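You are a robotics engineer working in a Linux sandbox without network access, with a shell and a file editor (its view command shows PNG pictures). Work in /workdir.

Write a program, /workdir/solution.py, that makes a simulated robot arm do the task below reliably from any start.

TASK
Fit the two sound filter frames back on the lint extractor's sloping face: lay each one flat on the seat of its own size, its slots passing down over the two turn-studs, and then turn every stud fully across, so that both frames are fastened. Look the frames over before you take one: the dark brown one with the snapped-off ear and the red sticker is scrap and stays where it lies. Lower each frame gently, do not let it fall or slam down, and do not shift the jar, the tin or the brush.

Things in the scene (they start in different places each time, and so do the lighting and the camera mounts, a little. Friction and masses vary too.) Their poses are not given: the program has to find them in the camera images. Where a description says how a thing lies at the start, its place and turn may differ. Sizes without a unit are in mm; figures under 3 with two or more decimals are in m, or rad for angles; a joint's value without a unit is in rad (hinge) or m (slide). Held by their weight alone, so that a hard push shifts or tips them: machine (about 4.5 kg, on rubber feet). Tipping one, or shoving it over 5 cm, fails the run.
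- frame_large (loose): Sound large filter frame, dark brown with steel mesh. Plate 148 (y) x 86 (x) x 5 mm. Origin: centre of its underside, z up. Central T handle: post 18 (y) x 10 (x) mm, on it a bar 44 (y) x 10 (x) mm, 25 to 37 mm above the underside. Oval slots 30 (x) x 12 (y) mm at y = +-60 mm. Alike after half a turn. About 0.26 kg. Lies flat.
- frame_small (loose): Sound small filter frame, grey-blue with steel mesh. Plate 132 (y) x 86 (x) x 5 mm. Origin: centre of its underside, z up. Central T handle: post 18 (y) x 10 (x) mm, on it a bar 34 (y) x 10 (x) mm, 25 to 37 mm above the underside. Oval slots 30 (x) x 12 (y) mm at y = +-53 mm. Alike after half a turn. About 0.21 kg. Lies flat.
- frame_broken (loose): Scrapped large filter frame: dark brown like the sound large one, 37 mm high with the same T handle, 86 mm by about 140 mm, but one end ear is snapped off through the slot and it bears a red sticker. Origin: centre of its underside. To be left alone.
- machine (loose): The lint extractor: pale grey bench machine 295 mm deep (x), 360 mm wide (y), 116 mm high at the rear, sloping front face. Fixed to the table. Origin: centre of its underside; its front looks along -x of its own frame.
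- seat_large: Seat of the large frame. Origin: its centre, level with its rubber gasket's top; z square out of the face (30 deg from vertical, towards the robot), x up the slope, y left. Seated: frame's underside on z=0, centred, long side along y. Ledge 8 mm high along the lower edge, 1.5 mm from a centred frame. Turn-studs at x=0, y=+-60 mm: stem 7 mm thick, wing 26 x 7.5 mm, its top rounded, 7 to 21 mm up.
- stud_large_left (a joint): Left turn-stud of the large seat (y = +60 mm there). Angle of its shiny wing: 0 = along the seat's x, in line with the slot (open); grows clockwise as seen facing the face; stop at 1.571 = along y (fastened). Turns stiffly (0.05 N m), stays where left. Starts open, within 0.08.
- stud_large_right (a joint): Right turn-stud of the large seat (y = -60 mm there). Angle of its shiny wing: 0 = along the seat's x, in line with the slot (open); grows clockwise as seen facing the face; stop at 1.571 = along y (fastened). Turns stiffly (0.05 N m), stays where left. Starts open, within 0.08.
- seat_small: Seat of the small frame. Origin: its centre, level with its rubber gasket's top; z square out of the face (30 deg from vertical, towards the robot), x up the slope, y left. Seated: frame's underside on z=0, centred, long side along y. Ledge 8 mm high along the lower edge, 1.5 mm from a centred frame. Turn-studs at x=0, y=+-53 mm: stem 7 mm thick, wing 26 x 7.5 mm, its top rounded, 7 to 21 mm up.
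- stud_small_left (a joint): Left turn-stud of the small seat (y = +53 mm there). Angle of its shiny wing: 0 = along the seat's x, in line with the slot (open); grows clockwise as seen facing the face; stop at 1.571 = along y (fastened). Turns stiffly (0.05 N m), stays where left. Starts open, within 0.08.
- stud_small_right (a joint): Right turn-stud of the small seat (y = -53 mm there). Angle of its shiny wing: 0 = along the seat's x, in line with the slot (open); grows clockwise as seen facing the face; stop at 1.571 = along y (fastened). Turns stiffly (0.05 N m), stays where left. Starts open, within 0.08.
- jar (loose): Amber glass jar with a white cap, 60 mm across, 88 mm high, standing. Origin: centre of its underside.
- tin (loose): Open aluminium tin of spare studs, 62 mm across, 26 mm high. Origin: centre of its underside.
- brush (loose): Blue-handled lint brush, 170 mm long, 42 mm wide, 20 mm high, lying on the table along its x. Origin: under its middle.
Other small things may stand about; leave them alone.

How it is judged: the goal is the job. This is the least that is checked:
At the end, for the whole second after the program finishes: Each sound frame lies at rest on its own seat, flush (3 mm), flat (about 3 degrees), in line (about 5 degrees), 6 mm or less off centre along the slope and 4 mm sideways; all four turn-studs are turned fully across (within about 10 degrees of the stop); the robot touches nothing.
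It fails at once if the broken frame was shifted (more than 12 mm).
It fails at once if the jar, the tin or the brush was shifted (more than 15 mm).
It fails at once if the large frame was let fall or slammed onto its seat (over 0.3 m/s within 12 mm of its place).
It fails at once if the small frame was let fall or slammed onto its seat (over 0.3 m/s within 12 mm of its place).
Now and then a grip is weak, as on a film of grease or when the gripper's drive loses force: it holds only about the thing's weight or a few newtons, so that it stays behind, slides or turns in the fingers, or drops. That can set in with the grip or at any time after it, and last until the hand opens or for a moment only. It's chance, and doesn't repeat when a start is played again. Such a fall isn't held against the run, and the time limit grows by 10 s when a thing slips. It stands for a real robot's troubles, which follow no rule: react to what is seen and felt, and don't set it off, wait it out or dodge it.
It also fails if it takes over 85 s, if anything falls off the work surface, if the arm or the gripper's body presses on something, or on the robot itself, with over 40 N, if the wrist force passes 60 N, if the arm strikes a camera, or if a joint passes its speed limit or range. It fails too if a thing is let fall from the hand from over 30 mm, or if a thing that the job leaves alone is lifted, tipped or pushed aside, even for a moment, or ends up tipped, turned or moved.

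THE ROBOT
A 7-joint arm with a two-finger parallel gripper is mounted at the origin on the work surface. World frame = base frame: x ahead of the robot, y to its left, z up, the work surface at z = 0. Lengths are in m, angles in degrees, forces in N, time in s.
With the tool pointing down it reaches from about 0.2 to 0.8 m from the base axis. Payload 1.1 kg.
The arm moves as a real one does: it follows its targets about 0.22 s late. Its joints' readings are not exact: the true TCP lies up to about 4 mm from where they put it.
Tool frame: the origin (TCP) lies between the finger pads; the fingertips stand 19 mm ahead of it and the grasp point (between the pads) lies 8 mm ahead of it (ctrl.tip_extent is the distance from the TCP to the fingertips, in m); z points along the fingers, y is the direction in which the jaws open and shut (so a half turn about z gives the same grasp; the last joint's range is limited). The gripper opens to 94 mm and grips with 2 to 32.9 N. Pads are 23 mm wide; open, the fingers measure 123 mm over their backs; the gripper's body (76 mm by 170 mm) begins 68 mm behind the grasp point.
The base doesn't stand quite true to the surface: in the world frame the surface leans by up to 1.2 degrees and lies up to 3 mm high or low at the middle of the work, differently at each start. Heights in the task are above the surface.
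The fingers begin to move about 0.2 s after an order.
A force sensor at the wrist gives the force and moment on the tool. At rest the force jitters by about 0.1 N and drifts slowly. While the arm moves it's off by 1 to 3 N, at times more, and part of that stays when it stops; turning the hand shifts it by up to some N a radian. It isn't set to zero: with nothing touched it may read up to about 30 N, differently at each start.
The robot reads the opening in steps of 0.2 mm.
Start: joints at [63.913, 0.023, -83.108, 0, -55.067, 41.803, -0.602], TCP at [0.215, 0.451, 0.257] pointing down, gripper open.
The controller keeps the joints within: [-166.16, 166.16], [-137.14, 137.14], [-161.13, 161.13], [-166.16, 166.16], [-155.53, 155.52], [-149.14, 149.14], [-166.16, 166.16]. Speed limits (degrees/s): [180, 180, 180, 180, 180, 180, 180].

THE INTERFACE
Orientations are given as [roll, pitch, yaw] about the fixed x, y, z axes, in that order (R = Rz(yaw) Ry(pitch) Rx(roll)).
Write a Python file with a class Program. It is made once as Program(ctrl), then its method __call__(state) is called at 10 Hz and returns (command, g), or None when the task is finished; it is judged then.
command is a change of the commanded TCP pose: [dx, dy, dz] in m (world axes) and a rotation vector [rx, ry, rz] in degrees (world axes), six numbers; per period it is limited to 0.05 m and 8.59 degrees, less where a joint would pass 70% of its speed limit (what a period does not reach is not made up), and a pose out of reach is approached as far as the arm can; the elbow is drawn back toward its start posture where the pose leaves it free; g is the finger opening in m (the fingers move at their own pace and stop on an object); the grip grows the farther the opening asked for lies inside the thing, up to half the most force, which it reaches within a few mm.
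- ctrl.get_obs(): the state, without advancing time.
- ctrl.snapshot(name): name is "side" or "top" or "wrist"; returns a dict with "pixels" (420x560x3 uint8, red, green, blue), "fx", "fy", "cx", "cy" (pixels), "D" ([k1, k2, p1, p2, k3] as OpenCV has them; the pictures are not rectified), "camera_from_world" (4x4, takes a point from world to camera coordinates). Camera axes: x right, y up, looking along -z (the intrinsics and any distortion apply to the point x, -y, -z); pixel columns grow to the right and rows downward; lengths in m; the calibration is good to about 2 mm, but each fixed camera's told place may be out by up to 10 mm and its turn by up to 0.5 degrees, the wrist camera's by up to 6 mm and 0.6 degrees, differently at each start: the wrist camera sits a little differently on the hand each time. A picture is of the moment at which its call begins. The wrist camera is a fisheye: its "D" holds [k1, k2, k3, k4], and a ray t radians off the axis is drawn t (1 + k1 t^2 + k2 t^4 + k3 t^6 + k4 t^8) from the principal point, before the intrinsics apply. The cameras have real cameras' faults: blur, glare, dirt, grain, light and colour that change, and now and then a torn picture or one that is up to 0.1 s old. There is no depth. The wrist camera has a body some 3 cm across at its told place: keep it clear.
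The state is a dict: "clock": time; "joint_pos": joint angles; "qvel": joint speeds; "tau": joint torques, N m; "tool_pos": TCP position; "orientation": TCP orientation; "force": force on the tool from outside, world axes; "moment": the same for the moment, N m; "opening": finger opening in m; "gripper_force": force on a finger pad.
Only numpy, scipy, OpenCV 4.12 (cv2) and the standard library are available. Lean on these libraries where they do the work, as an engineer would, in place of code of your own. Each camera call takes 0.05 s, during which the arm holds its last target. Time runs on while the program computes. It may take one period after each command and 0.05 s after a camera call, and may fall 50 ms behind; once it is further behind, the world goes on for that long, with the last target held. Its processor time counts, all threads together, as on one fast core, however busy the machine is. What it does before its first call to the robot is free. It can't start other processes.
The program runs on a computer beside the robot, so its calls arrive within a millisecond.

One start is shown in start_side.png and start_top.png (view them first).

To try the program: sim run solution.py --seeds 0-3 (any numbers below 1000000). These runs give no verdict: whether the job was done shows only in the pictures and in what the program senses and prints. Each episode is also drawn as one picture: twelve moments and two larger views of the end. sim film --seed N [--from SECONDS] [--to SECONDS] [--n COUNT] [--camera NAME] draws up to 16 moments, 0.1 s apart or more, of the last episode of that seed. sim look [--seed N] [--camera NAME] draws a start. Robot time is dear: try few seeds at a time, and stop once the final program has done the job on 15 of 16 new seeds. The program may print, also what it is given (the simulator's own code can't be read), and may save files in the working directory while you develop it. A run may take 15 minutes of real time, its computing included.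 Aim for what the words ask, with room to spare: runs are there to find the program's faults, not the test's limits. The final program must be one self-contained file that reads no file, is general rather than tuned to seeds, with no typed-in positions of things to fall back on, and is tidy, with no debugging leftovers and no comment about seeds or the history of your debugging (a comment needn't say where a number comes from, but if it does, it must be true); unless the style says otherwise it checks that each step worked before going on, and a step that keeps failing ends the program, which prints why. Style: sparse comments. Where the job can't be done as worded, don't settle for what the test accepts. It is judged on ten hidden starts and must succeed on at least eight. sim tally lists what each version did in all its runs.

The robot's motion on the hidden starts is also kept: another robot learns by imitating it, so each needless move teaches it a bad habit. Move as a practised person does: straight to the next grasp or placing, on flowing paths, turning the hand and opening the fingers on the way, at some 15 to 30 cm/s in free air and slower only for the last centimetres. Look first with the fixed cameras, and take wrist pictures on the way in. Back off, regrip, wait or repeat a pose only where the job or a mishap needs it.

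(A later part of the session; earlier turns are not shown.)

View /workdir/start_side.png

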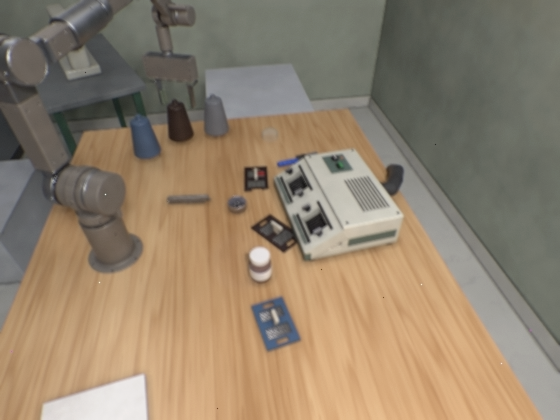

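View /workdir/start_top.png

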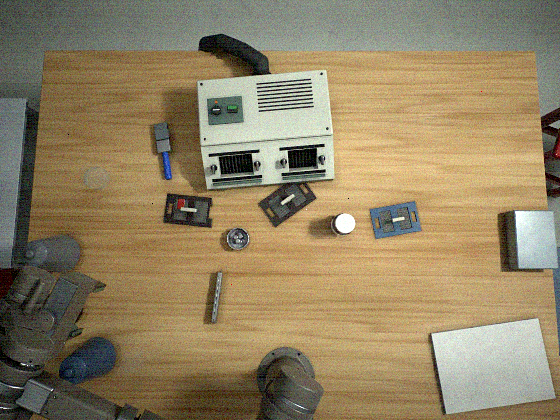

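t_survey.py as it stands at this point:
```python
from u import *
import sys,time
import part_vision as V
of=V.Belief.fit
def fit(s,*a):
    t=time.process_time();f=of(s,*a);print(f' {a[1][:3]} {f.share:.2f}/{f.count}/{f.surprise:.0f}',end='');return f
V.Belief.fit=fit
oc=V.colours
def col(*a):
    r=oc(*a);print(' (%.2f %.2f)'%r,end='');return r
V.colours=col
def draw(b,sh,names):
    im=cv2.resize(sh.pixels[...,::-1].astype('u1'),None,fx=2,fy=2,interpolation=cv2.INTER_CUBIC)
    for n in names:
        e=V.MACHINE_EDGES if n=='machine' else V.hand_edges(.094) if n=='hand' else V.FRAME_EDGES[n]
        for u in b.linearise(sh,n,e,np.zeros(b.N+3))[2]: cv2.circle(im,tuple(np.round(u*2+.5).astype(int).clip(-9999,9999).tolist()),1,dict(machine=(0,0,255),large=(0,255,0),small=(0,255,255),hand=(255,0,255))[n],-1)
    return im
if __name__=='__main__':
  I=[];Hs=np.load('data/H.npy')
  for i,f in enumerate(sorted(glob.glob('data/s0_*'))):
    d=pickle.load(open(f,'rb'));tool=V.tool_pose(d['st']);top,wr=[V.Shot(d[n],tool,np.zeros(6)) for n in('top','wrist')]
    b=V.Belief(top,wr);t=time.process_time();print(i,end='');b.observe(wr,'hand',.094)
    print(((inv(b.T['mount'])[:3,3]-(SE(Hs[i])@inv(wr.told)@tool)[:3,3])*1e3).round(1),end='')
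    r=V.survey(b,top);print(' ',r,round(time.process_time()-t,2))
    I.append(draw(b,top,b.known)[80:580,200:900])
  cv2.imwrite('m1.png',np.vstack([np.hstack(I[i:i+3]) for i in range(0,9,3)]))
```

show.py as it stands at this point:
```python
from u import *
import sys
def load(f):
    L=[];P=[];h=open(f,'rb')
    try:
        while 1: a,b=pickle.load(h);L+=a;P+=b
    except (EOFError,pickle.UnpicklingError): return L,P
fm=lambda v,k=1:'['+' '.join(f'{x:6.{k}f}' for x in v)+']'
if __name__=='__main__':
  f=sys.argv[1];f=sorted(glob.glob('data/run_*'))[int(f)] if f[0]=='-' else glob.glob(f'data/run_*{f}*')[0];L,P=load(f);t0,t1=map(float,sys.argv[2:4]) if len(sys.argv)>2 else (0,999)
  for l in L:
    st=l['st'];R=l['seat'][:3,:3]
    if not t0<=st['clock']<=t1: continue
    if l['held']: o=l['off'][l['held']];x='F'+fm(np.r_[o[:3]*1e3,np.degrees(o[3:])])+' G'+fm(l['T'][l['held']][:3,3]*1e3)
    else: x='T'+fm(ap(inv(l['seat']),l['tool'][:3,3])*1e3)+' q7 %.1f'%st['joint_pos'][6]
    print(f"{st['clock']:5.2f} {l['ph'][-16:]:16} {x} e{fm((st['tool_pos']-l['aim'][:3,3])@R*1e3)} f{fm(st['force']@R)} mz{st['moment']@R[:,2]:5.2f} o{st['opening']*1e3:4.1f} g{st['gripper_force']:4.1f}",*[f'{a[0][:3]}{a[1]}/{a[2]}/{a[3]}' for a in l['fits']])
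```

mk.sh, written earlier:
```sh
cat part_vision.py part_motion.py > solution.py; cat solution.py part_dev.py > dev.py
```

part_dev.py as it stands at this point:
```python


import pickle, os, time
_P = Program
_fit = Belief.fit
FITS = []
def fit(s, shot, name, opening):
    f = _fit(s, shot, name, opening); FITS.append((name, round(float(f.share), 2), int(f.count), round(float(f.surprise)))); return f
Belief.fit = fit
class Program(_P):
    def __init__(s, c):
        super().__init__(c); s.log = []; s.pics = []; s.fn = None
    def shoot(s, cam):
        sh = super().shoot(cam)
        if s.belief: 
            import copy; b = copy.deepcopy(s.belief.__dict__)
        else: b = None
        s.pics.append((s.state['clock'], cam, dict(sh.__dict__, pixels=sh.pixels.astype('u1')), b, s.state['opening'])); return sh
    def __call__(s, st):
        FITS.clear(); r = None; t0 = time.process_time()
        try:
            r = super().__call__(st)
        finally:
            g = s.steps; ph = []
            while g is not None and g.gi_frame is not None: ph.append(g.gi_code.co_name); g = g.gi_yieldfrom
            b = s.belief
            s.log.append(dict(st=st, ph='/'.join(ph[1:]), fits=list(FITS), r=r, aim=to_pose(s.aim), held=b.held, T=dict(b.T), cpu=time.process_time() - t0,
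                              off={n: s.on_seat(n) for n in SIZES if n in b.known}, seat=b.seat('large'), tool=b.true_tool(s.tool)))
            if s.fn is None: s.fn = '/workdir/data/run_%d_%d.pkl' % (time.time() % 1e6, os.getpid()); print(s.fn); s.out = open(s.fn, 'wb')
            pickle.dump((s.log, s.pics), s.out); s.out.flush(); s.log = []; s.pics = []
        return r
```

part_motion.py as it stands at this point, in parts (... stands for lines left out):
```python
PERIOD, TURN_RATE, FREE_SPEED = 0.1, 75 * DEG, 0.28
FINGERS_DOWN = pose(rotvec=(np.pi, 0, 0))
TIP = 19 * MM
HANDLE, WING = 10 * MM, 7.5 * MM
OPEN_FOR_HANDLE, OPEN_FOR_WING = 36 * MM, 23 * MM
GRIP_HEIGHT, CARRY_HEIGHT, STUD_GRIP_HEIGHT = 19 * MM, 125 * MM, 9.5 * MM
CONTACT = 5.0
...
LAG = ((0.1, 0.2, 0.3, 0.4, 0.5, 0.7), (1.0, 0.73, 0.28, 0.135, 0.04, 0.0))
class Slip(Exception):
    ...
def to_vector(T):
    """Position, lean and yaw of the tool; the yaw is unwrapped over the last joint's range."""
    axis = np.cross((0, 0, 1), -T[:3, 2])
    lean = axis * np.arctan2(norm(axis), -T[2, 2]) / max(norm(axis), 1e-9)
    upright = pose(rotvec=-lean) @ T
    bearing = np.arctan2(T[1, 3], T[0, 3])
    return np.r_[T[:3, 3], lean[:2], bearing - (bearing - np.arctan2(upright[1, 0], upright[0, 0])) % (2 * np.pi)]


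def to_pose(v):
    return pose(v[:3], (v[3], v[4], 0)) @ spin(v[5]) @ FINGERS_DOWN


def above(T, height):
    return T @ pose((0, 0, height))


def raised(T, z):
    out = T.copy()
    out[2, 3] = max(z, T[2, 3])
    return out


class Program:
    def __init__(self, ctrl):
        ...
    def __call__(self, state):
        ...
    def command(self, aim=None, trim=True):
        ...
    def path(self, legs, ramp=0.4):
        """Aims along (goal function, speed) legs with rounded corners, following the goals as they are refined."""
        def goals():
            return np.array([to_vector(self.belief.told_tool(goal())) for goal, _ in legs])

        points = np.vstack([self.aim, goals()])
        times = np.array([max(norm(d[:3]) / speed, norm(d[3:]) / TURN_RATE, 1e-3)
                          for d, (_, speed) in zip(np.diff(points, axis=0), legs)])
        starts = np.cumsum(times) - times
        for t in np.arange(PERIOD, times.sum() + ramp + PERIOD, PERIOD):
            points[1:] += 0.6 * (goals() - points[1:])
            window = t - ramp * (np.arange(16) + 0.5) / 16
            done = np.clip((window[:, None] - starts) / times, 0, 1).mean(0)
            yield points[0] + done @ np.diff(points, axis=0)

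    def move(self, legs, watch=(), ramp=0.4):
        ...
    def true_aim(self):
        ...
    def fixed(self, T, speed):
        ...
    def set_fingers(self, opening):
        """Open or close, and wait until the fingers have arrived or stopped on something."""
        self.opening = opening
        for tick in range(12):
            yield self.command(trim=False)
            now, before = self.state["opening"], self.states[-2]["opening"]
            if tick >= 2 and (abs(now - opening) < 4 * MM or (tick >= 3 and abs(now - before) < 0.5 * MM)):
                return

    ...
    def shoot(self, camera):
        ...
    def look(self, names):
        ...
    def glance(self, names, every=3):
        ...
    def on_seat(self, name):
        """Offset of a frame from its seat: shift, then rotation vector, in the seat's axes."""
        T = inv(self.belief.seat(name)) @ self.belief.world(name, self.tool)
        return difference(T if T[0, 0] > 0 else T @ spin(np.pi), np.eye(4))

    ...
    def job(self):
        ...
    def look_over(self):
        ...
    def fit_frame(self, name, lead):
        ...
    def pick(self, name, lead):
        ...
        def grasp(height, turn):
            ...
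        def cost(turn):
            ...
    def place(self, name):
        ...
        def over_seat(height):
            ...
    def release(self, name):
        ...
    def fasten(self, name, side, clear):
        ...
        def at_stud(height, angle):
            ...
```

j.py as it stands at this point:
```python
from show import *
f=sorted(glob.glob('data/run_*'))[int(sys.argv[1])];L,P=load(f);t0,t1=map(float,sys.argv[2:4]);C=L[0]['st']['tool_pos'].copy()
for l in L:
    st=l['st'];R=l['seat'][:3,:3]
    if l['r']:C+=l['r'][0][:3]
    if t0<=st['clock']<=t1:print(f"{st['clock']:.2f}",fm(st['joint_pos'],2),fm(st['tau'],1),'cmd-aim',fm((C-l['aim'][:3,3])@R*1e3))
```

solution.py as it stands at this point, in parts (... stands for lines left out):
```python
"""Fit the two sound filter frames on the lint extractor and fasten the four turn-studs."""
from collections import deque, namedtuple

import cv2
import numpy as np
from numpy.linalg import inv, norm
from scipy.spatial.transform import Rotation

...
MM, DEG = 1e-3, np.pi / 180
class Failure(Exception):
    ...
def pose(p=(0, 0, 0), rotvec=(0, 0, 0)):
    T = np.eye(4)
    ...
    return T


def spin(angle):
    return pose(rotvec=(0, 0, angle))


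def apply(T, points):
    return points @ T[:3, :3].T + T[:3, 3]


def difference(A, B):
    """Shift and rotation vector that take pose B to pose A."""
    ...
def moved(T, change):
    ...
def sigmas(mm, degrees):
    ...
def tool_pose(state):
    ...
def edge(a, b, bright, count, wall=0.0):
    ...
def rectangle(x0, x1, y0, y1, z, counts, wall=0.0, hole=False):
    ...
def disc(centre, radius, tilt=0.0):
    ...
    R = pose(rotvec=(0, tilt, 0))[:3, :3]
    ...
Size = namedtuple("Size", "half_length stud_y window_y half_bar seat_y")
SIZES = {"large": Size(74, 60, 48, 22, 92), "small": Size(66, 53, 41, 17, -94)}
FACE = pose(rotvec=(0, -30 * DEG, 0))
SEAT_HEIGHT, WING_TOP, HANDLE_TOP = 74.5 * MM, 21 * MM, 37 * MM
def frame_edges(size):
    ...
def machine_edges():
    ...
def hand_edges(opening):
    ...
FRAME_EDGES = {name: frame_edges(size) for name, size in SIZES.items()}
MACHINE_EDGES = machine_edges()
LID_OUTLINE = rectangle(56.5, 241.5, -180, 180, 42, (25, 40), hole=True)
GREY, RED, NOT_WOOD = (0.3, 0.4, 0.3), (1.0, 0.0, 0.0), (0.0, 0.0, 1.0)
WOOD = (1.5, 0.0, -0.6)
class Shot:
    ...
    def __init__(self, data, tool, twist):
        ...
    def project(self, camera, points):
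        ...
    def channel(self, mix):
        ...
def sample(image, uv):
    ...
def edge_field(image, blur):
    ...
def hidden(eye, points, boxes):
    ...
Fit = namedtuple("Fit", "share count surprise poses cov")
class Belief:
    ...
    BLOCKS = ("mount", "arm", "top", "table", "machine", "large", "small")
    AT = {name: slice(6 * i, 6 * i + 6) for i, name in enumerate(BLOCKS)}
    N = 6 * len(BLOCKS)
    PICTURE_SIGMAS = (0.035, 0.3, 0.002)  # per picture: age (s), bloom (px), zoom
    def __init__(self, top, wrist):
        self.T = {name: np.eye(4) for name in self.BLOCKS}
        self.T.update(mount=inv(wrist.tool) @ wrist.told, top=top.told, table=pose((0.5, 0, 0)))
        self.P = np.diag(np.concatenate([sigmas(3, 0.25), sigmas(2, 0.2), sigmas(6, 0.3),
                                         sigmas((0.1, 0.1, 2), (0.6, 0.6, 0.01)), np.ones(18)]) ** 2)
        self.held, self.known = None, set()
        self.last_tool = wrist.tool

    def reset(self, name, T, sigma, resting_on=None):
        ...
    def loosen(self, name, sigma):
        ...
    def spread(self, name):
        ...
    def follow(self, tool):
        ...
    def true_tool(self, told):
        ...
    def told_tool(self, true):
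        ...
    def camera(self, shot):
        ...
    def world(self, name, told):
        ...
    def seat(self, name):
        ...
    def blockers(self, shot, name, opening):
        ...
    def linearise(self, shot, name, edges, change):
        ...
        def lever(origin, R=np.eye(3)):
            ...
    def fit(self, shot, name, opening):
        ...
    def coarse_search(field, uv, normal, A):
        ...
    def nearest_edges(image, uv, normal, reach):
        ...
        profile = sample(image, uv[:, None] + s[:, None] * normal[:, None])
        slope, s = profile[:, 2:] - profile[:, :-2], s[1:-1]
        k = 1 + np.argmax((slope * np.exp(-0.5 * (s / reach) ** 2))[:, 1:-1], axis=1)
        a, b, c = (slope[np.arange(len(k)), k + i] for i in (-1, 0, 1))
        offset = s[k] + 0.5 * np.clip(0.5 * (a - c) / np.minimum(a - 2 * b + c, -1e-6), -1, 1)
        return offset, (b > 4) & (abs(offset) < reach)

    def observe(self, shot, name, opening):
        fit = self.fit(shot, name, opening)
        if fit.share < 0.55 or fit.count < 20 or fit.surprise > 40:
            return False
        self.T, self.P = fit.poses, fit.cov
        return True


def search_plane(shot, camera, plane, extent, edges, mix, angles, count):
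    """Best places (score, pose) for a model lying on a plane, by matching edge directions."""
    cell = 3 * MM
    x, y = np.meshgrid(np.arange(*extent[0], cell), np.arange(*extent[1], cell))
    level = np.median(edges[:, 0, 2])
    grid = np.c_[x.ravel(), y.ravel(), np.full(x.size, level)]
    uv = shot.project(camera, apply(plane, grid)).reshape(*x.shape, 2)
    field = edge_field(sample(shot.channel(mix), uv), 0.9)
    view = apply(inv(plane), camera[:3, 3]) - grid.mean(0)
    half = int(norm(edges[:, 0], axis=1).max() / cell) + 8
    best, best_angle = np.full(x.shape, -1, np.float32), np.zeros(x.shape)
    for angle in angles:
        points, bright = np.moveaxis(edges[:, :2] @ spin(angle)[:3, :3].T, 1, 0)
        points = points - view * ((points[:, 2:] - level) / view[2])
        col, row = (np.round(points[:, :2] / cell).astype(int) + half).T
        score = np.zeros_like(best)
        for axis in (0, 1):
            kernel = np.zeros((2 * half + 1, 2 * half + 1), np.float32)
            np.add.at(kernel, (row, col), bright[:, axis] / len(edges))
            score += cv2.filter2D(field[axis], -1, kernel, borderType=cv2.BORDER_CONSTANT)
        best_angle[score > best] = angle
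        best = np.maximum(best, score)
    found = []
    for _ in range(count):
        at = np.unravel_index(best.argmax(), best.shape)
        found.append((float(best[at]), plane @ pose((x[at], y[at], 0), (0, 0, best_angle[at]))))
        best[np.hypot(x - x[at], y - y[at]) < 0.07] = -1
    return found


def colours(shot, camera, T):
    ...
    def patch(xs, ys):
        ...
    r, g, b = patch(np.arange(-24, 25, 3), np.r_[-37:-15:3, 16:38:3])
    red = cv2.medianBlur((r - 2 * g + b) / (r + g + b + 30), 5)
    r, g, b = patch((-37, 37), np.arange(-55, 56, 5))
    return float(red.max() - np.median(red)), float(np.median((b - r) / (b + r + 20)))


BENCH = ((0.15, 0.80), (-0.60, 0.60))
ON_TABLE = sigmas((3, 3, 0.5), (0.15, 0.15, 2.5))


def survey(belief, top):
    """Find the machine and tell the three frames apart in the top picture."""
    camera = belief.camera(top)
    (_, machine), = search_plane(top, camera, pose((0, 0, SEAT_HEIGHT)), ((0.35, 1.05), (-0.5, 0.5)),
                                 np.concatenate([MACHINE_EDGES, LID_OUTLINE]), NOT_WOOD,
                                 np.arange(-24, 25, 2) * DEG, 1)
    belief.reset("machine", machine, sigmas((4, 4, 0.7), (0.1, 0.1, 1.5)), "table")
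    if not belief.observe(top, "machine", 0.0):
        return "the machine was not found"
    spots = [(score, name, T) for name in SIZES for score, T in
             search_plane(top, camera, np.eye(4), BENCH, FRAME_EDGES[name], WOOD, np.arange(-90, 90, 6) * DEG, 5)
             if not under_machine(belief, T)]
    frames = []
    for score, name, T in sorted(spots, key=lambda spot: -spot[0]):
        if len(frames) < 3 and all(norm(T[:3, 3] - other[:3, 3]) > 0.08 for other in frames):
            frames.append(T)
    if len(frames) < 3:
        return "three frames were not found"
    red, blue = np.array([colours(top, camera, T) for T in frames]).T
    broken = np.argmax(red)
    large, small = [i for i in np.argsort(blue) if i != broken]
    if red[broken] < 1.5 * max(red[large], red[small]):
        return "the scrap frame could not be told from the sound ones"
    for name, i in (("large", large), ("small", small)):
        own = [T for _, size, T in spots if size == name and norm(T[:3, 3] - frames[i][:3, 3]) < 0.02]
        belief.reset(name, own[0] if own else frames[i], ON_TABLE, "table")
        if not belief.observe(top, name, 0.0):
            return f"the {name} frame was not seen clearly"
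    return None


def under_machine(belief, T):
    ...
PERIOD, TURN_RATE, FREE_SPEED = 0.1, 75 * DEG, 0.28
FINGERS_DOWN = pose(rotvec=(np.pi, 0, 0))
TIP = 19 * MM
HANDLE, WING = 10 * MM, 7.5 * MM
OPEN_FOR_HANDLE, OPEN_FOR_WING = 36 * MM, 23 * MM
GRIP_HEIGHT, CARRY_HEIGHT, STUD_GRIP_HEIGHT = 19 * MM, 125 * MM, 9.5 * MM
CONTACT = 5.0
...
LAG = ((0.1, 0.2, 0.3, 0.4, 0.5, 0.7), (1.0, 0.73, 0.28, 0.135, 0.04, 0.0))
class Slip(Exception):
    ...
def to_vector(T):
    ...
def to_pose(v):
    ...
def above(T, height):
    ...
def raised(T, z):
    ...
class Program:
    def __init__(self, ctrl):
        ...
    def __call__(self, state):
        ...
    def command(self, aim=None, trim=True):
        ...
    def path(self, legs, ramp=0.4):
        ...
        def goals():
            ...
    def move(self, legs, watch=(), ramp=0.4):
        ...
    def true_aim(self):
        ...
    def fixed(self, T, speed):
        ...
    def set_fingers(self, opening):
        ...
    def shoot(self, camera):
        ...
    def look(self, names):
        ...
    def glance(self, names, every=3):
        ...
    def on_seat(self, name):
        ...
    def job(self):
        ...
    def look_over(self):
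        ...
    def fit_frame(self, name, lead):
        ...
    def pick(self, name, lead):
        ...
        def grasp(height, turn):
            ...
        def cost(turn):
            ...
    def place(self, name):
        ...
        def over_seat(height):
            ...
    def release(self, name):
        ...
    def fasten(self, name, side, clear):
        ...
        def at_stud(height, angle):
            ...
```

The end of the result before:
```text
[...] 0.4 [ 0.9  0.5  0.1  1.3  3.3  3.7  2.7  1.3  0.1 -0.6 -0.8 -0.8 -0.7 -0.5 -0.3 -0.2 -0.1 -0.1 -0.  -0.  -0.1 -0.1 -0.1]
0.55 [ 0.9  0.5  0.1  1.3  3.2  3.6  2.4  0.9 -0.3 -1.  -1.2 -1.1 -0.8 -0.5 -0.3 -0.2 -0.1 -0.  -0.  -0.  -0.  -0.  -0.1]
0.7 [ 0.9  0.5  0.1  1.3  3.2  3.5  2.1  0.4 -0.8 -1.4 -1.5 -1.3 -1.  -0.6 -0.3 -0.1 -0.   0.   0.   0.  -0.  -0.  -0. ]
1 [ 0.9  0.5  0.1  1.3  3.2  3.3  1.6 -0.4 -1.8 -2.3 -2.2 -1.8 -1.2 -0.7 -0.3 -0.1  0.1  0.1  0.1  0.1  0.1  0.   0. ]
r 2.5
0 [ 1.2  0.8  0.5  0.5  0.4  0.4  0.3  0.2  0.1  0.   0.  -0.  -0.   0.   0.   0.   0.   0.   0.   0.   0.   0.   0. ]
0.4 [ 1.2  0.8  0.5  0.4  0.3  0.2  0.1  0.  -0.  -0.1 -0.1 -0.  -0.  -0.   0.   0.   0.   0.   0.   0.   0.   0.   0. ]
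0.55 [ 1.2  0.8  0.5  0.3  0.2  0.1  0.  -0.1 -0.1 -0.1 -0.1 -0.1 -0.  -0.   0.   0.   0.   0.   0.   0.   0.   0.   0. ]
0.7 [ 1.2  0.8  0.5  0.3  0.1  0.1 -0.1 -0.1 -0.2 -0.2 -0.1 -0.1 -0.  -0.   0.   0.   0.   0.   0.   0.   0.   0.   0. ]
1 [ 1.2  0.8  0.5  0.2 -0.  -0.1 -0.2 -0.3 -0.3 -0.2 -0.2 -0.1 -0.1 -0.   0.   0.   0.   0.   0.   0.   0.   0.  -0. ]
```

```bash
cd /workdir; python3 - <<'E'
s=open('part_vision.py').read()
s=s.replace('''def search_plane(shot, camera, plane, extent, edges, mix, angles, count):
    """Best places (score, pose) for a model lying on a plane, by matching edge directions."""''','''def search_plane(shot, camera, plane, extent, edges, mix, stances, count):
    """Best places (score, pose) for a model in any of some stances on a plane, by matching edge directions."""''')
s=s.replace('''    best, best_angle = np.full(x.shape, -1, np.float32), np.zeros(x.shape)
    for angle in angles:
        points, bright = np.moveaxis(edges[:, :2] @ spin(angle)[:3, :3].T, 1, 0)
        points = points - view * ((points[:, 2:] - level) / view[2])
        col, row = (np.round(points[:, :2] / cell).astype(int) + half).T
''','''    best, choice = np.full(x.shape, -1, np.float32), np.zeros(x.shape, int)
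    for i, stance in enumerate(stances):
        rays = apply(stance, edges[:, 0]) - view - (0, 0, level)
        points, bright = view - rays * (view[2] / rays[:, 2:]), edges[:, 1] @ stance[:3, :3].T
        col, row = np.clip(np.round(points[:, :2] / cell).astype(int) + half, 0, 2 * half).T
''')
s=s.replace("best_angle[score > best] = angle","choice[score > best] = i")
s=s.replace("plane @ pose((x[at], y[at], 0), (0, 0, best_angle[at]))","plane @ pose((x[at], y[at], 0)) @ stances[choice[at]]")
s=s.replace("np.arange(-24, 25, 2) * DEG, 1)","[spin(a * DEG) for a in range(-24, 25, 2)], 1)")
s=s.replace("WOOD, np.arange(-90, 90, 6) * DEG, 5)","WOOD, FLAT, 5)")
s=s.replace('''ON_TABLE =''','''FLAT = [spin(a * DEG) for a in range(-90, 90, 6)]
ON_TABLE =''')
s=s.replace('''    for name, i in (("large", large)''','''    belief.scrap = frames[broken]
    for name, i in (("large", large)''')
s=s.replace("self.held, self.known = None, set()","self.held, self.scrap, self.known = None, None, set()")
s+='''

def is_scrap(belief, shot, T):
    return colours(shot, belief.camera(shot), T)[0] > 0.12


def try_pose(belief, shot, name, T, sigma, opening):
    """Fit a loose frame starting from a guess; returns the share of its edges that match, and its pose."""
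    trial = copy.deepcopy(belief)
    for scale in (1, 0.4):
        trial.reset(name, T, sigma * scale, "machine")
        fit = trial.fit(shot, name, opening)
        if fit.count < 30:
            return 0.0, T
        T = fit.poses[name]
    return fit.share, T


def search_fallen(belief, shot, name, near, opening):
    """Look for a dropped frame lying on the table, on the machine, or propped up on something."""
    camera, machine, edges = belief.camera(shot), belief.T["machine"], FRAME_EDGES[name]
    others = [belief.scrap] + [belief.T[other] for other in SIZES if other != name]

    def spots(plane, centre, reach, stances, count):
        x, y, _ = apply(inv(plane), centre)
        extent = (x - reach, x + reach), (y - reach, y + reach)
        return search_plane(shot, camera, plane, extent, edges, WOOD, stances, count)

    def new(T):
        return all(norm(T[:3, 3] - other[:3, 3]) > 25 * MM for other in others)

    def best(guesses):
        fits = [try_pose(belief, shot, name, T, sigmas((4, 4, 8), (7, 7, 4)), opening) for _, T in guesses]
        return max([(share, T) for share, T in fits if new(T)], key=lambda fit: fit[0], default=(0.0, None))

    table, face = above(machine, -SEAT_HEIGHT), above(machine @ FACE, 10 * MM)
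    guesses = [spot for plane in (table, face, above(machine, 45 * MM)) for spot in spots(plane, near, 0.22, FLAT, 4)]
    guesses = sorted((spot for spot in guesses if new(spot[1])), key=lambda spot: -spot[0])[:5]
    share, T = best(guesses)
    if share < 0.8:
        propped = [pose((0, 0, 0.06 * np.sin(tilt))) @ spin(side) @ pose(rotvec=(0, tilt, 0)) @ spin(yaw)
                   for tilt in (20 * DEG, 38 * DEG) for side in np.arange(0, 360, 45) * DEG
                   for yaw in np.arange(0, 180, 10) * DEG]
        guesses = [spots(table, guess[:3, 3], 0.13, propped, 1)[0] for _, guess in guesses[:3]]
        share, T = max((share, T), best(guesses), key=lambda fit: fit[0])
    return T if share > 0.65 else None
'''
s=s.replace("from collections","import copy\nfrom collections")
s=s.replace('''def apply(T''','''def above(T, height):
    return T @ pose((0, 0, height))


def apply(T''')
open('part_vision.py','w').write(s)
E
cat > part_motion.py <<'E'


PERIOD, TURN_RATE, FREE_SPEED = 0.1, 75 * DEG, 0.28
FINGERS_DOWN = pose(rotvec=(np.pi, 0, 0))
TIP, HANDLE, WING = 19 * MM, 10 * MM, 7.5 * MM
OPEN_FOR_HANDLE, OPEN_FOR_WING = 36 * MM, 23 * MM
GRIP_HEIGHT, STUD_GRIP_HEIGHT, CARRY_HEIGHT = 18 * MM, 9.5 * MM, 125 * MM
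FIRM_GRIP, OVERLOAD = 9.0, 35.0
# Share of a commanded step that the arm still has to make, by the step's age.
LAG = ((0.1, 0.2, 0.3, 0.4, 0.5, 0.7), (1.0, 0.73, 0.28, 0.135, 0.04, 0.0))
# At the start the arm hangs this far short of its target.
START_SAG = np.array([0.25 * MM, 0.4 * MM, 0.8 * MM, 0.09 * DEG, -0.05 * DEG, 0])


class Mishap(Exception):
    pass


def to_vector(T):
    """Position, lean and yaw of the tool; the yaw is unwrapped over the last joint's range."""
    axis = np.cross((0, 0, 1), -T[:3, 2])
    lean = axis * np.arctan2(norm(axis), -T[2, 2]) / max(norm(axis), 1e-9)
    upright = pose(rotvec=-lean) @ T
    bearing = np.arctan2(T[1, 3], T[0, 3])
    return np.r_[T[:3, 3], lean[:2], bearing - (bearing - np.arctan2(upright[1, 0], upright[0, 0])) % (2 * np.pi)]


def to_pose(v):
    return pose(v[:3], (v[3], v[4], 0)) @ spin(v[5]) @ FINGERS_DOWN


def raised(T, z):
    return pose((0, 0, max(z - T[2, 3], 0))) @ T


def fixed(T, speed):
    return (lambda: T), speed


class Program:
    def __init__(self, ctrl):
        self.ctrl = ctrl
        self.steps = self.job()
        self.states, self.sent = deque(maxlen=8), deque(maxlen=8)
        self.belief = self.aim = self.commanded = None
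        self.opening = OPEN_FOR_HANDLE
        self.ticks = self.last_look = 0

    def __call__(self, state):
        self.state, self.tool = state, tool_pose(state)
        self.states.append(state)
        self.ticks += 1
        if self.aim is None:
            self.commanded = moved(self.tool, START_SAG)
            self.aim = to_vector(self.commanded)
        try:
            return next(self.steps, None)
        except Failure as reason:
            self.report(f"stopped, {reason}")
            return None

    def report(self, text):
        print(f"{self.state['clock']:.1f} s: {text}")

    # Motion

    def command(self, aim=None, guide=False):
        """Step towards the aim; `guide` leans against the sideways drift that joint friction causes."""
        if aim is not None:
            self.aim = aim
        target = to_pose(self.aim)
        if guide:
            pending = sum(np.interp(self.state["clock"] - t, *LAG) * step[:3] for t, step in self.sent)
            stray = self.tool[:3, 3] + pending - self.commanded[:3, 3]
            target[:3, 3] -= target[:3, :2] @ np.clip(0.45 * stray @ target[:3, :2], -2 * MM, 2 * MM)
        step = difference(target, self.commanded)
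        step /= max(1, norm(step[:3]) / 0.04, norm(step[3:]) / (8.3 * DEG))
        self.commanded = moved(self.commanded, step)
        self.sent.append((self.ctrl.get_obs()["clock"], step))
        return np.r_[step[:3], step[3:] / DEG], self.opening

    def aim_at(self, T):
        return to_vector(self.belief.told_tool(T))

    def true_aim(self):
        return self.belief.true_tool(to_pose(self.aim))

    def path(self, legs, ramp=0.4):
        """Aims along (goal function, speed) legs with rounded corners, following the goals as they are refined."""
        def goals():
            return np.array([self.aim_at(goal()) for goal, _ in legs])

        points = np.vstack([self.aim, goals()])
        times = np.array([max(norm(d[:3]) / speed, norm(d[3:]) / TURN_RATE, 1e-3)
                          for d, (_, speed) in zip(np.diff(points, axis=0), legs)])
        starts = np.cumsum(times) - times
        for t in np.arange(PERIOD, times.sum() + ramp + PERIOD / 2, PERIOD):
            points[1:] += 0.6 * (goals() - points[1:])
            window = t - ramp * (np.arange(16) + 0.5) / 16
            done = np.clip((window[:, None] - starts) / times, 0, 1).mean(0)
            yield points[0] + done @ np.diff(points, axis=0)

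    def move(self, legs, watch=(), every=3, ramp=0.4):
        free = self.state["force"]
        for aim in self.path(legs, ramp):
            if norm(self.state["force"] - free) > OVERLOAD:
                raise Failure("the hand ran into something")
            if watch and self.look_due(every):
                self.look(watch)
            yield self.command(aim)

    def line_up(self, goal, across, along):
        """Aims that hold the goal until the hand is within the given distances of it."""
        for tick in range(25):
            aim = self.aim_at(goal())
            error = difference(self.tool, to_pose(aim))
            shift = error[:3] @ self.tool[:3, :3]
            if norm(shift[:2]) < across and abs(shift[2]) < along and norm(error[3:]) < 1.5 * DEG:
                return
            if tick == 14:
                self.commanded = self.tool  # part of an earlier step was cut off by a speed limit
            yield aim

    def set_fingers(self, opening):
        """Open or close, and wait until the fingers have arrived or stopped on something."""
        self.opening = opening
        for tick in range(12):
            yield self.command()
            now, before = self.state["opening"], self.states[-2]["opening"]
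            if opening > 0:
                done = now > opening - 5 * MM
            else:
                done = self.state["gripper_force"] > FIRM_GRIP or (tick >= 4 and abs(now - before) < 0.3 * MM)
            if done and tick >= 2:
                return

    # Sensing

    def shoot(self, camera):
        state = self.ctrl.get_obs()
        earlier = [s for s in self.states if s["clock"] < state["clock"] - 0.04]
        tool, twist = tool_pose(state), np.zeros(6)
        if earlier:
            twist = difference(tool, tool_pose(earlier[-1])) / (state["clock"] - earlier[-1]["clock"])
        shot = Shot(self.ctrl.snapshot(camera), tool, twist)
        if self.belief:
            self.belief.follow(tool)
        return shot

    def look_due(self, every):
        return self.ticks - self.last_look >= every

    def look(self, names):
        self.last_look, self.shot = self.ticks, self.shoot("wrist")
        return [name for name in names if self.belief.observe(self.shot, name, self.state["opening"])]

    def watch_load(self, name, every):
        """Keep track of the frame in the fingers and of the machine beyond it."""
        belief, opening = self.belief, self.state["opening"]
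        if opening < HANDLE / 2:
            raise Mishap(f"the {name} frame slipped out of the fingers")
        if not every or not self.look_due(every):
            return
        belief.loosen(name, sigmas((0.3, 0.1, 0.4), (0.1, 0.3, 0.1)))
        before = self.load_share
        self.look(())
        fit = belief.fit(self.shot, name, opening)
        if fit.share < before - 0.15 or fit.surprise > 10:
            trial = copy.deepcopy(belief)
            trial.loosen(name, sigmas((3, 0.3, 5), (0.5, 5, 0.5)))
            loose = trial.fit(self.shot, name, opening)
            if loose.share > fit.share + 0.1 or fit.surprise > 10:
                fit = loose
        if belief.accept(fit):
            self.load_share = fit.share
        belief.observe(self.shot, "machine", opening)

    def on_seat(self, name):
        """Offset of a frame from its seat: shift, then rotation vector, in the seat's axes."""
        T = inv(self.belief.seat(name)) @ self.belief.world(name, self.tool)
        return difference(T if T[0, 0] > 0 else T @ spin(np.pi), np.eye(4))

    def seated(self, name):
        offset = self.on_seat(name)
        return np.all(abs(offset) < sigmas((5.5, 3.5, 2.8), (2.5, 3, 4)))

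    # The job

    def job(self):
        yield from self.look_over()
        order = sorted(SIZES, key=lambda name: norm(self.belief.T[name][:3, 3] - self.tool[:3, 3]))
        for name in order:
            yield from self.fit_frame(name)
        studs = [(name, side) for name in ("large", "small") for side in (1, -1)]
        for i, (name, side) in enumerate(studs if order[-1] == "large" else studs[::-1]):
            yield from self.fasten(name, side, WING_TOP + 12 * MM if i == 2 else HANDLE_TOP + 10 * MM)
        yield from self.move([fixed(above(self.true_aim(), -60 * MM), 0.15)])
        self.report("both frames are seated and fastened")

    def look_over(self):
        for _ in range(5):
            wrist, top = self.shoot("wrist"), self.shoot("top")
            self.belief = Belief(top, wrist)
            calibrated = self.belief.observe(wrist, "hand", self.state["opening"])
            trouble = survey(self.belief, top)
            if calibrated and not trouble:
                return
            yield np.zeros(6), self.state["opening"]
        if trouble:
            raise Failure(trouble)

    def fit_frame(self, name):
        for _ in range(5):
            lay = self.belief.T[name]
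            try:
                yield from self.pick(name)
                yield from self.carry(name)
                yield from self.insert(name)
                yield from self.release(name)
            except Mishap as what:
                self.report(what)
                yield from self.find_again(name, lay)
            if self.seated(name):
                return
        raise Failure(f"the {name} frame could not be seated")

    def pick(self, name):
        belief = self.belief

        def grasp(height):
            return above(belief.T[name], GRIP_HEIGHT + TIP + height) @ spin(turn) @ FINGERS_DOWN

        def cost(angle):
            v = to_vector(belief.T[name] @ spin(angle) @ FINGERS_DOWN)
            last_joint = np.arctan2(v[1], v[0]) - np.pi - v[5]
            return abs(v[5] - self.aim[5]) + 10 * (abs(last_joint) > 152 * DEG)

        turn = min((-np.pi / 2, np.pi / 2), key=cost)
        here, legs = self.true_aim(), []
        away = difference(here, grasp(0))
        if norm(away[:3] @ here[:3, :2]) > 8 * MM or norm(away[3:]) > 10 * DEG:
            if here[2, 3] < 0.15:
                legs.append(fixed(raised(above(here, -45 * MM), 0.145), 0.16))
            legs.append((lambda: grasp(0.105), FREE_SPEED))
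        if legs or norm(away[:3]) > 35 * MM:
            legs.append((lambda: grasp(0.025), 0.17))
        self.opening = OPEN_FOR_HANDLE
        sightings, red = [], []
        for aim in self.path(legs + [(lambda: grasp(0), 0.07)]):
            if self.look_due(3) and name in self.look((name, "machine")):
                red.append(is_scrap(belief, self.shot, belief.T[name]))
                if len(red) >= 3 and all(red[-3:]):
                    raise Failure(f"the frame taken for the {name} one bears the red sticker")
            yield self.command(aim)
        for aim in self.line_up(lambda: grasp(0), 2.5 * MM, 7 * MM):
            yield self.command(aim)
        self.aim = self.aim_at(grasp(0))
        yield from self.set_fingers(0.0)
        if self.state["gripper_force"] < FIRM_GRIP or abs(self.state["opening"] - HANDLE) > 3 * MM:
            yield from self.set_fingers(OPEN_FOR_HANDLE)
            yield from self.set_fingers(0.0)
        if abs(self.state["opening"] - HANDLE) > 3 * MM:
            raise Mishap(f"the {name} frame's handle was missed")
        x, _, z = apply(inv(belief.true_tool(self.tool)), belief.T[name][:3, 3])
        belief.held, self.load_share = name, 0.9
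        belief.reset(name, pose((x, 0, z)) @ FINGERS_DOWN @ spin(-turn), sigmas((1.2, 0.5, 1), (0.4, 0.8, 0.4)))

    def over_seat(self, name, height, shift=(0, 0)):
        """Tool pose that holds the frame square above its seat."""
        seat = self.belief.seat(name)
        facing = 0 if seat[:3, 0] @ self.belief.world(name, self.tool)[:3, 0] > 0 else np.pi
        return seat @ pose((*shift, height), (0, 0, facing)) @ inv(self.belief.T[name])

    def carry(self, name):
        start = self.true_aim()
        if norm(self.on_seat(name)[:3]) < 40 * MM:
            legs = [fixed(above(start, -30 * MM), 0.08), (lambda: self.over_seat(name, 45 * MM), 0.08)]
        else:
            legs = [fixed(raised(above(start, -50 * MM), CARRY_HEIGHT + GRIP_HEIGHT + TIP), 0.2),
                    (lambda: self.over_seat(name, 85 * MM), 0.25), (lambda: self.over_seat(name, 38 * MM), 0.11)]
        for aim in self.path(legs + [(lambda: self.over_seat(name, 25 * MM), 0.04)]):
            near = norm(self.on_seat(name)[:2]) < 6 * MM
            self.watch_load(name, 2 if near else 3)
            yield self.command(aim, guide=near)

    def insert(self, name):
        normal, shift = self.belief.seat(name)[:3, 2], np.zeros(2)

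        def at(height, off_ledge=0.0):
            return lambda: self.over_seat(name, height * MM, shift + (off_ledge * MM, 0))

        for _ in range(4):
            for aim in self.line_up(at(25), 0.9 * MM, 8 * MM):
                self.watch_load(name, 2)
                yield self.command(aim, guide=True)
            free = np.median([s["force"] for s in list(self.states)[-3:]], axis=0)
            legs = [(at(18), 0.02), (at(12, 0.9), 0.025), (at(3.5, 0.9), 0.022), (at(-4, 0.5), 0.006)]
            for aim in self.path(legs, ramp=0.2):
                height, push = self.on_seat(name)[2], self.state["force"] - free
                if push @ normal > (2.5 if height < 2.5 * MM else 5):
                    break
                self.watch_load(name, 3 if height > 12 * MM else None)
                yield self.command(aim, guide=height > 8 * MM)
            if height < 4 * MM:
                self.aim = self.aim_at(above(self.belief.true_tool(self.tool), -0.7 * MM))
                return
            self.report(f"the {name} frame caught {height / MM:.0f} mm above its seat")
            sideways = (push @ self.belief.seat(name)[:3, :3])[:2]
            shift += (0.5 * MM, 0) if height < 11 * MM else MM * sideways / max(norm(sideways), 1.0)
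            self.aim = self.aim_at(self.belief.true_tool(self.tool))
            for aim in self.path([(at(30), 0.06), (at(25), 0.03)], ramp=0.2):
                self.watch_load(name, 2)
                yield self.command(aim)
        raise Failure(f"the {name} frame does not pass over its studs")

    def release(self, name):
        belief = self.belief
        yield from self.set_fingers(OPEN_FOR_WING)
        T, belief.held = belief.world(name, self.tool), None
        belief.reset(name, T, sigmas((1.5, 1.5, 1), 0.8), "machine")
        for _ in range(3):
            if name in self.look((name, "machine")):
                return
            yield self.command()
        raise Mishap(f"the {name} frame is not seen on its seat")

    def find_again(self, name, lay):
        """Stop, then look for the frame: where it lay, on its seat, and else around where it was lost."""
        belief = self.belief
        lost, belief.held = belief.world(name, self.tool), None
        belief.T[name] = lost
        self.opening = OPEN_FOR_HANDLE
        yield from self.move([fixed(above(self.true_aim(), -10 * MM), 0.1)], ramp=0.2)
        for _ in range(3):
            yield self.command()
        self.look(())
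        share, T = max((try_pose(belief, self.shot, name, guess, sigmas((4, 4, 2), (2, 2, 3)), OPEN_FOR_HANDLE)
                        for guess in (lay, belief.seat(name))), key=lambda fit: fit[0])
        if share < 0.75:
            yaw = spin(self.aim[5]) @ FINGERS_DOWN
            for back in (0.10, 0.22, -0.03):
                view = pose((lost[0, 3] - 0.02, lost[1, 3], 0.24)) @ yaw @ pose((back, 0, 0))
                yield from self.move([fixed(raised(self.true_aim(), 0.17), 0.2), fixed(view, 0.22)])
                for _ in range(3):
                    yield self.command()
                self.look(())
                T = search_fallen(belief, self.shot, name, lost[:3, 3], OPEN_FOR_HANDLE)
                if T is not None:
                    break
            else:
                raise Failure(f"the {name} frame was not found again")
        if T[2, 2] < np.cos(52 * DEG):
            raise Failure(f"the {name} frame stands too steeply to be taken")
        belief.reset(name, T, sigmas((2, 2, 3), (2.5, 2.5, 1.5)), "machine")
        belief.observe(self.shot, name, OPEN_FOR_HANDLE)

    def fasten(self, name, side, clear):
        belief = self.belief

        def at_stud(height, angle):
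            stud = pose((0, side * SIZES[name].stud_y * MM, height + TIP), (0, 0, np.pi - angle))
            return lambda: belief.seat(name) @ stud @ FINGERS_DOWN

        here, self.opening = self.true_aim(), OPEN_FOR_WING
        tips = apply(inv(belief.seat(name)), here[:3, 3])[2] - TIP
        yield from self.move([fixed(above(here, min(tips - clear, 0)), 0.12), (at_stud(clear, 0), 0.2),
                              (at_stud(WING_TOP, 0), 0.09), (at_stud(STUD_GRIP_HEIGHT, 0), 0.05)],
                             ("machine",), every=5, ramp=0.3)
        angle = 0.0
        for _ in range(4):
            for aim in self.line_up(at_stud(STUD_GRIP_HEIGHT, angle), 1.2 * MM, 3 * MM):
                yield self.command(aim)
            self.aim = self.aim_at(at_stud(STUD_GRIP_HEIGHT, angle)())
            yield from self.set_fingers(0.0)
            if self.state["opening"] < WING / 2:
                raise Failure(f"a stud of the {name} seat is not between the fingers")
            yield from self.move([(at_stud(STUD_GRIP_HEIGHT, 90 * DEG), 0.05)], ramp=0.3)
            for _ in range(2):
                yield self.command()
            # A wing that lags behind the jaws holds them apart.
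            gap = self.state["opening"] - WING
            if abs(gap) < 1.2 * MM:
                yield from self.set_fingers(OPEN_FOR_WING)
                return
            self.report(f"a stud of the {name} seat stayed behind")
            angle = max(90 * DEG - 1.2 * np.arcsin(np.clip(gap / (19 * MM), 0, 1)), 0)
            yield from self.set_fingers(31 * MM)
            yield from self.move([(at_stud(STUD_GRIP_HEIGHT, angle), 0.05)], ramp=0.3)
        raise Failure(f"a stud of the {name} seat could not be turned")
E
python3 - <<'E'
s=open('/workdir/part_vision.py').read()
s=s.replace('''    def observe(self, shot, name, opening):
        fit = self.fit(shot, name, opening)
        if fit.share''','''    def observe(self, shot, name, opening):
        return self.accept(self.fit(shot, name, opening))

    def accept(self, fit):
        if fit.share''')
open('/workdir/part_vision.py','w').write(s)
s=open('/workdir/part_motion.py').read()
s=s.replace("sightings, red = [], []","red = []")
open('/workdir/part_motion.py','w').write(s)
E
OMP_NUM_THREADS=1 python3 t_survey.py | awk '{print $(NF-1),$NF}' | tr '\n' ' '
cat > summ.py <<'E'
from show import *
for f in sorted(glob.glob('data/run_*'))[-int(sys.argv[1]):]:
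    L,P=load(f);print(f,'T',round(L[-1]['st']['clock'],1),'cpu',round(max(l['cpu'] for l in L[1:]),2));R=L[-1]['seat'][:3,:3]
    seg=[];
    for l in L:
        k=l['ph'].split('/');k=k[1] if k[0]=='fit_frame' and len(k)>1 else k[0]
        if k=='fasten':k='turn' if l['st']['gripper_force']>2 else 'hop'
        if seg and seg[-1][0]==k:seg[-1][1].append(l)
        else:seg.append((k,[l]))
    for i,(k,S) in enumerate(seg):
        t=S[0]['st']['clock'];dur=S[-1]['st']['clock']-t+.1;F=np.array([l['st']['force']@R for l in S])
        sh=lambda n:[a[1] for l in S for a in l['fits'] if a[0] in n and a[2]>0] or [9]
        if k=='pick':print(f'  {t:4.1f} pick {dur:.1f}s share min {min(sh(("large","small"))):.2f} mac {min(sh(("machine",))):.2f} df',fm(F[-1]-F[-4]),'q7 %.0f'%S[-1]['st']['joint_pos'][6])
        if k=='carry':print(f'  {t:4.1f} carry {S[0]["held"]} {dur:.1f}s share min {min(sh(("large","small"))):.2f} mac {min(sh(("machine",))):.2f} G',fm(S[0]['T'][S[0]['held']][:3,3]*1e3),fm(S[-1]['T'][S[0]['held']][:3,3]*1e3),'gmin %.1f'%min(l['st']['gripper_force'] for l in S))
        if k=='insert':
            O=np.array([l['off'][l['held']][:3] for l in S])*1e3;at=lambda h:fm(O[np.argmin(abs(O[:,2]-h)),:2]);F0=F[0]
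            print(f'  {t:4.1f} insert {dur:.1f}s @20',at(20),'@8',at(8),'end',fm(O[-1]),'maxf',fm(abs(F-F0).max(0)))
        if k=='release':
            n=S[0]['held'];o=seg[i+1][1][0]['off'][n] if i+1<len(seg) else np.zeros(6);print(f'  {t:4.1f} release maxf',fm(abs(F-F0).max(0)),'off',fm(np.r_[o[:3]*1e3,np.degrees(o[3:])]),seg[i+1][1][0]['fits'] if i+1<len(seg) else '')
        if k=='turn' and len(S)>5:
            H=seg[i-1][1];p=lambda l:fm(ap(inv(l['seat']),l['tool'][:3,3])*1e3);Fn=seg[i+1][1][0]['st']['force']@R if i+1<len(seg) else F[-1]
            print(f'  {t:4.1f} hop {H[-1]["st"]["clock"]-H[0]["st"]["clock"]:.1f}s turn {dur:.1f}s',p(H[-1]),p(S[0]),p(S[-1]),'f',fm(F[1]-H[-2]['st']['force']@R),fm(F[-1]-Fn),'o %.1f q7 %.0f gmin %.1f'%(S[-1]['st']['opening']*1e3,S[-1]['st']['joint_pos'][6],min(l['st']['gripper_force'] for l in S[1:])))
        if k=='find_again':print(f'  {t:4.1f} find_again {dur:.1f}s')
E
sh mk.sh; sim run dev.py --seeds 0-2; python3 summ.py 3
```

```text
None 1.01 None 1.04 None 0.97 None 1.04 None 0.94 None 0.96 None 1.02 None 1.0 None 0.97 None 1.02 None 0.98 None 1.06 None 0.87 None 0.98 None 1.0 None 0.93 None 1.03 None 1.01 None 0.92 None 0.93 None 0.98 None 1.02 seed 0: ran (48.55 s, 0.75 s of it while the program computed)
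  peaks (forces smoothed over 0.04 s; joint_speed as a share of its limit): {'wrist_N': 28.18, 'joint_speed': 0.52}
  printed:
    /workdir/data/run_214977_15174.pkl
    4.6 s: the small frame slipped out of the fingers
    13.1 s: the small frame caught 5 mm above its seat
    47.2 s: both frames are seated and fastened
seed 1: ran (41.24 s, 0.89 s of it while the program computed)
  peaks (forces smoothed over 0.04 s; joint_speed as a share of its limit): {'wrist_N': 8.06, 'joint_speed': 0.42}
  printed:
    /workdir/data/run_214979_15171.pkl
    39.9 s: both frames are seated and fastened
seed 2: ran (43.61 s, 0.71 s of it while the program computed)
  peaks (forces smoothed over 0.04 s; joint_speed as a share of its limit): {'wrist_N': 14.01, 'joint_speed': 0.42}
  printed:
    /workdir/data/run_214978_15172.pkl
    42.3 s: both frames are seated and fastened
seed 0 drawn, picture: /workdir/pics/film_28_0.png
seed 1 drawn, picture: /workdir/pics/film_28_1.png
seed 2 drawn, picture: /workdir/pics/film_28_2.png
3 run
data/run_214977_15174.pkl T 47.2 cpu 0.04
   0.0 pick 3.9s share min 0.95 mac 1.00 df [   0.1   -0.3    0.4] q7 -26
   3.9 carry small 0.7s share min 0.97 mac 9.00 G [   0.0    0.1   36.1] [  -0.0    0.1   35.9] gmin 16.3
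   4.6 find_again 0.6s
   5.2 pick 1.7s share min 0.98 mac 9.00 df [   0.4    0.1    0.0] q7 -25
   6.9 carry small 3.9s share min 0.68 mac 0.87 G [   0.2    0.4   36.6] [   0.6    0.2   37.0] gmin 16.4
  10.8 insert 5.4s @20 [   1.2   -0.0] @8 [  -1.5   -0.6] end [   2.0   -0.8    0.3] maxf [   2.8    1.1    9.6]
  16.2 release maxf [   0.9    2.4    5.5] off [   1.1   -0.8   -0.4    0.0   -0.1   -0.0] [('small', 0.93, 68, 1), ('machine', 0.97, 115, 0)]
  16.5 pick 2.7s share min 0.69 mac 0.52 df [   0.4   -0.4    0.1] q7 -96
  19.2 carry large 2.7s share min 0.77 mac 0.62 G [   0.1    0.1   37.3] [   0.2    0.2   37.8] gmin 16.4
  22.0 insert 3.5s @20 [  -2.9    0.9] @8 [   1.4   -0.5] end [   1.3   -0.1    0.1] maxf [   1.0    1.8    4.4]
  25.6 release maxf [   0.4    1.6    8.4] off [   0.7    0.0   -0.3    0.1   -0.2    0.1] [('large', 0.89, 63, 1), ('machine', 0.93, 37, 0)]
  29.1 hop 3.1s turn 2.0s [   0.6   60.5   28.7] [   0.6   60.1   28.6] [   0.2   59.6   28.6] f [  -1.4   -0.5    2.6] [  -4.1   -1.2    5.8] o 7.4 q7 133 gmin 16.4
  34.2 hop 3.0s turn 2.0s [   0.0  -59.6   28.7] [   0.2  -59.9   28.7] [   0.2  -59.9   28.4] f [  -0.5   -1.2    1.8] [  -2.8   -5.4   27.6] o 7.2 q7 114 gmin 16.4
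  39.4 hop 3.0s turn 2.0s [   0.1 -133.0   28.5] [   0.2 -133.1   28.5] [   0.4 -133.1   28.5] f [  -0.5   -0.3    0.9] [  -4.0   -0.3   -0.9] o 7.2 q7 99 gmin 16.4
  44.5 hop 3.0s turn 2.0s [  -0.1 -239.9   28.9] [  -0.1 -239.4   28.9] [   0.1 -239.2   28.8] f [  -1.7    0.7    5.0] [  -4.0    2.1    8.9] o 7.2 q7 76 gmin 16.5
data/run_214978_15172.pkl T 42.3 cpu 0.05
   0.0 pick 4.8s share min 0.89 mac 0.76 df [   0.4   -0.0    0.1] q7 -75
   4.8 carry large 2.6s share min 0.45 mac 0.55 G [  -1.2   -0.1   37.1] [  -1.2   -0.0   36.9] gmin 16.4
   7.5 insert 3.2s @20 [  -0.8    1.5] @8 [  -1.7   -1.0] end [   0.4   -0.1   -0.1] maxf [   2.0    0.8    2.3]
  10.7 release maxf [   5.5    1.8   15.3] off [   0.8    0.2    0.2   -0.1   -0.1   -0.0] [('large', 0.64, 43, 2), ('machine', 0.89, 39, 0)]
  11.0 pick 4.1s share min 0.64 mac 0.83 df [   0.0   -0.1    0.1] q7 -99
  15.2 carry small 3.4s share min 0.60 mac 0.95 G [  -0.5   -0.1   36.7] [  -0.1   -0.0   36.9] gmin 16.4
  18.6 insert 2.4s @20 [   0.5   -0.1] @8 [   0.4    0.3] end [   0.3   -0.3   -0.2] maxf [   0.4    0.5    0.6]
  21.0 release maxf [   6.0    0.5   13.7] off [   0.8   -0.2   -0.3   -0.2   -0.1    0.2] [('small', 0.74, 52, 2), ('machine', 1.0, 104, 1)]
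  24.3 hop 2.9s turn 2.1s [  -0.1 -239.8   29.0] [  -0.0 -239.7   28.9] [   0.0 -238.3   28.8] f [  -4.2    6.2    5.9] [  -2.2    6.4    5.4] o 7.2 q7 72 gmin 16.5
  29.4 hop 2.9s turn 2.0s [  -0.0 -133.0   28.8] [  -0.2 -132.9   28.8] [  -0.0 -132.8   28.8] f [  -2.0    0.6    3.3] [  -2.7    2.2    3.6] o 7.2 q7 93 gmin 16.4
  34.2 hop 2.7s turn 2.0s [  -0.0  -60.0   28.9] [  -0.0  -59.8   28.8] [   0.0  -59.8   28.8] f [  -1.0    2.9    2.5] [  -3.9    0.6    3.7] o 7.2 q7 107 gmin 16.4
  39.5 hop 3.2s turn 2.0s [   0.1   60.0   28.6] [   0.1   60.2   28.6] [   0.3   60.3   28.6] f [  -2.0    2.8    1.7] [  -1.2    3.8    1.0] o 7.2 q7 127 gmin 16.4
data/run_214979_15171.pkl T 39.9 cpu 0.03
   0.0 pick 4.0s share min 0.57 mac 0.96 df [  -0.3    0.1    0.7] q7 -45
   4.0 carry large 3.2s share min 0.86 mac 0.96 G [   0.9    0.3   36.9] [   0.9    0.3   36.2] gmin 16.4
   7.2 insert 2.1s @20 [   0.9    0.3] @8 [   0.0    0.0] end [   1.0    0.3    1.9] maxf [   0.5    0.7    1.0]
   9.3 release maxf [   2.9    0.8    9.7] off [  -1.1    0.6    1.9   -0.0    0.0    0.2] [('large', 0.81, 50, 8), ('machine', 0.86, 37, 1)]
   9.6 pick 3.8s share min 0.81 mac 0.78 df [   0.2    0.0   -0.4] q7 -134
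  13.4 carry small 3.2s share min 0.84 mac 0.87 G [   0.3    0.4   36.5] [   0.4    0.4   35.7] gmin 16.4
  16.7 insert 1.9s @20 [   0.6   -0.1] @8 [   0.7   -0.1] end [   0.7    0.0    1.8] maxf [   0.6    0.8    2.2]
  18.5 release maxf [   1.6    1.8    4.6] off [  -0.5   -0.0    1.3   -0.2    0.0    0.0] [('small', 0.86, 54, 5), ('machine', 1.0, 104, 1)]
  22.1 hop 3.2s turn 2.0s [   0.0 -239.1   28.6] [  -0.1 -238.8   28.6] [   0.1 -238.7   28.6] f [  -2.2    0.7    2.7] [  -0.9    2.7    2.3] o 7.2 q7 54 gmin 16.4
  27.3 hop 3.2s turn 2.0s [  -0.2 -133.3   28.6] [  -0.3 -133.2   28.6] [  -0.0 -133.0   28.6] f [  -1.2    0.8    2.0] [  -2.5    4.1    4.8] o 7.2 q7 70 gmin 16.3
  32.1 hop 2.7s turn 2.0s [  -0.4  -59.9   28.6] [  -0.4  -59.8   28.6] [   0.0  -59.5   28.6] f [  -0.1    0.0    1.9] [   0.5    5.4    3.7] o 7.2 q7 83 gmin 16.4
  37.1 hop 2.9s turn 2.0s [  -0.0   60.1   28.9] [   0.1   60.0   28.9] [   0.2   60.0   28.8] f [  -0.4   -0.5    2.2] [  -2.9   -0.3    4.6] o 7.2 q7 106 gmin 16.4
```

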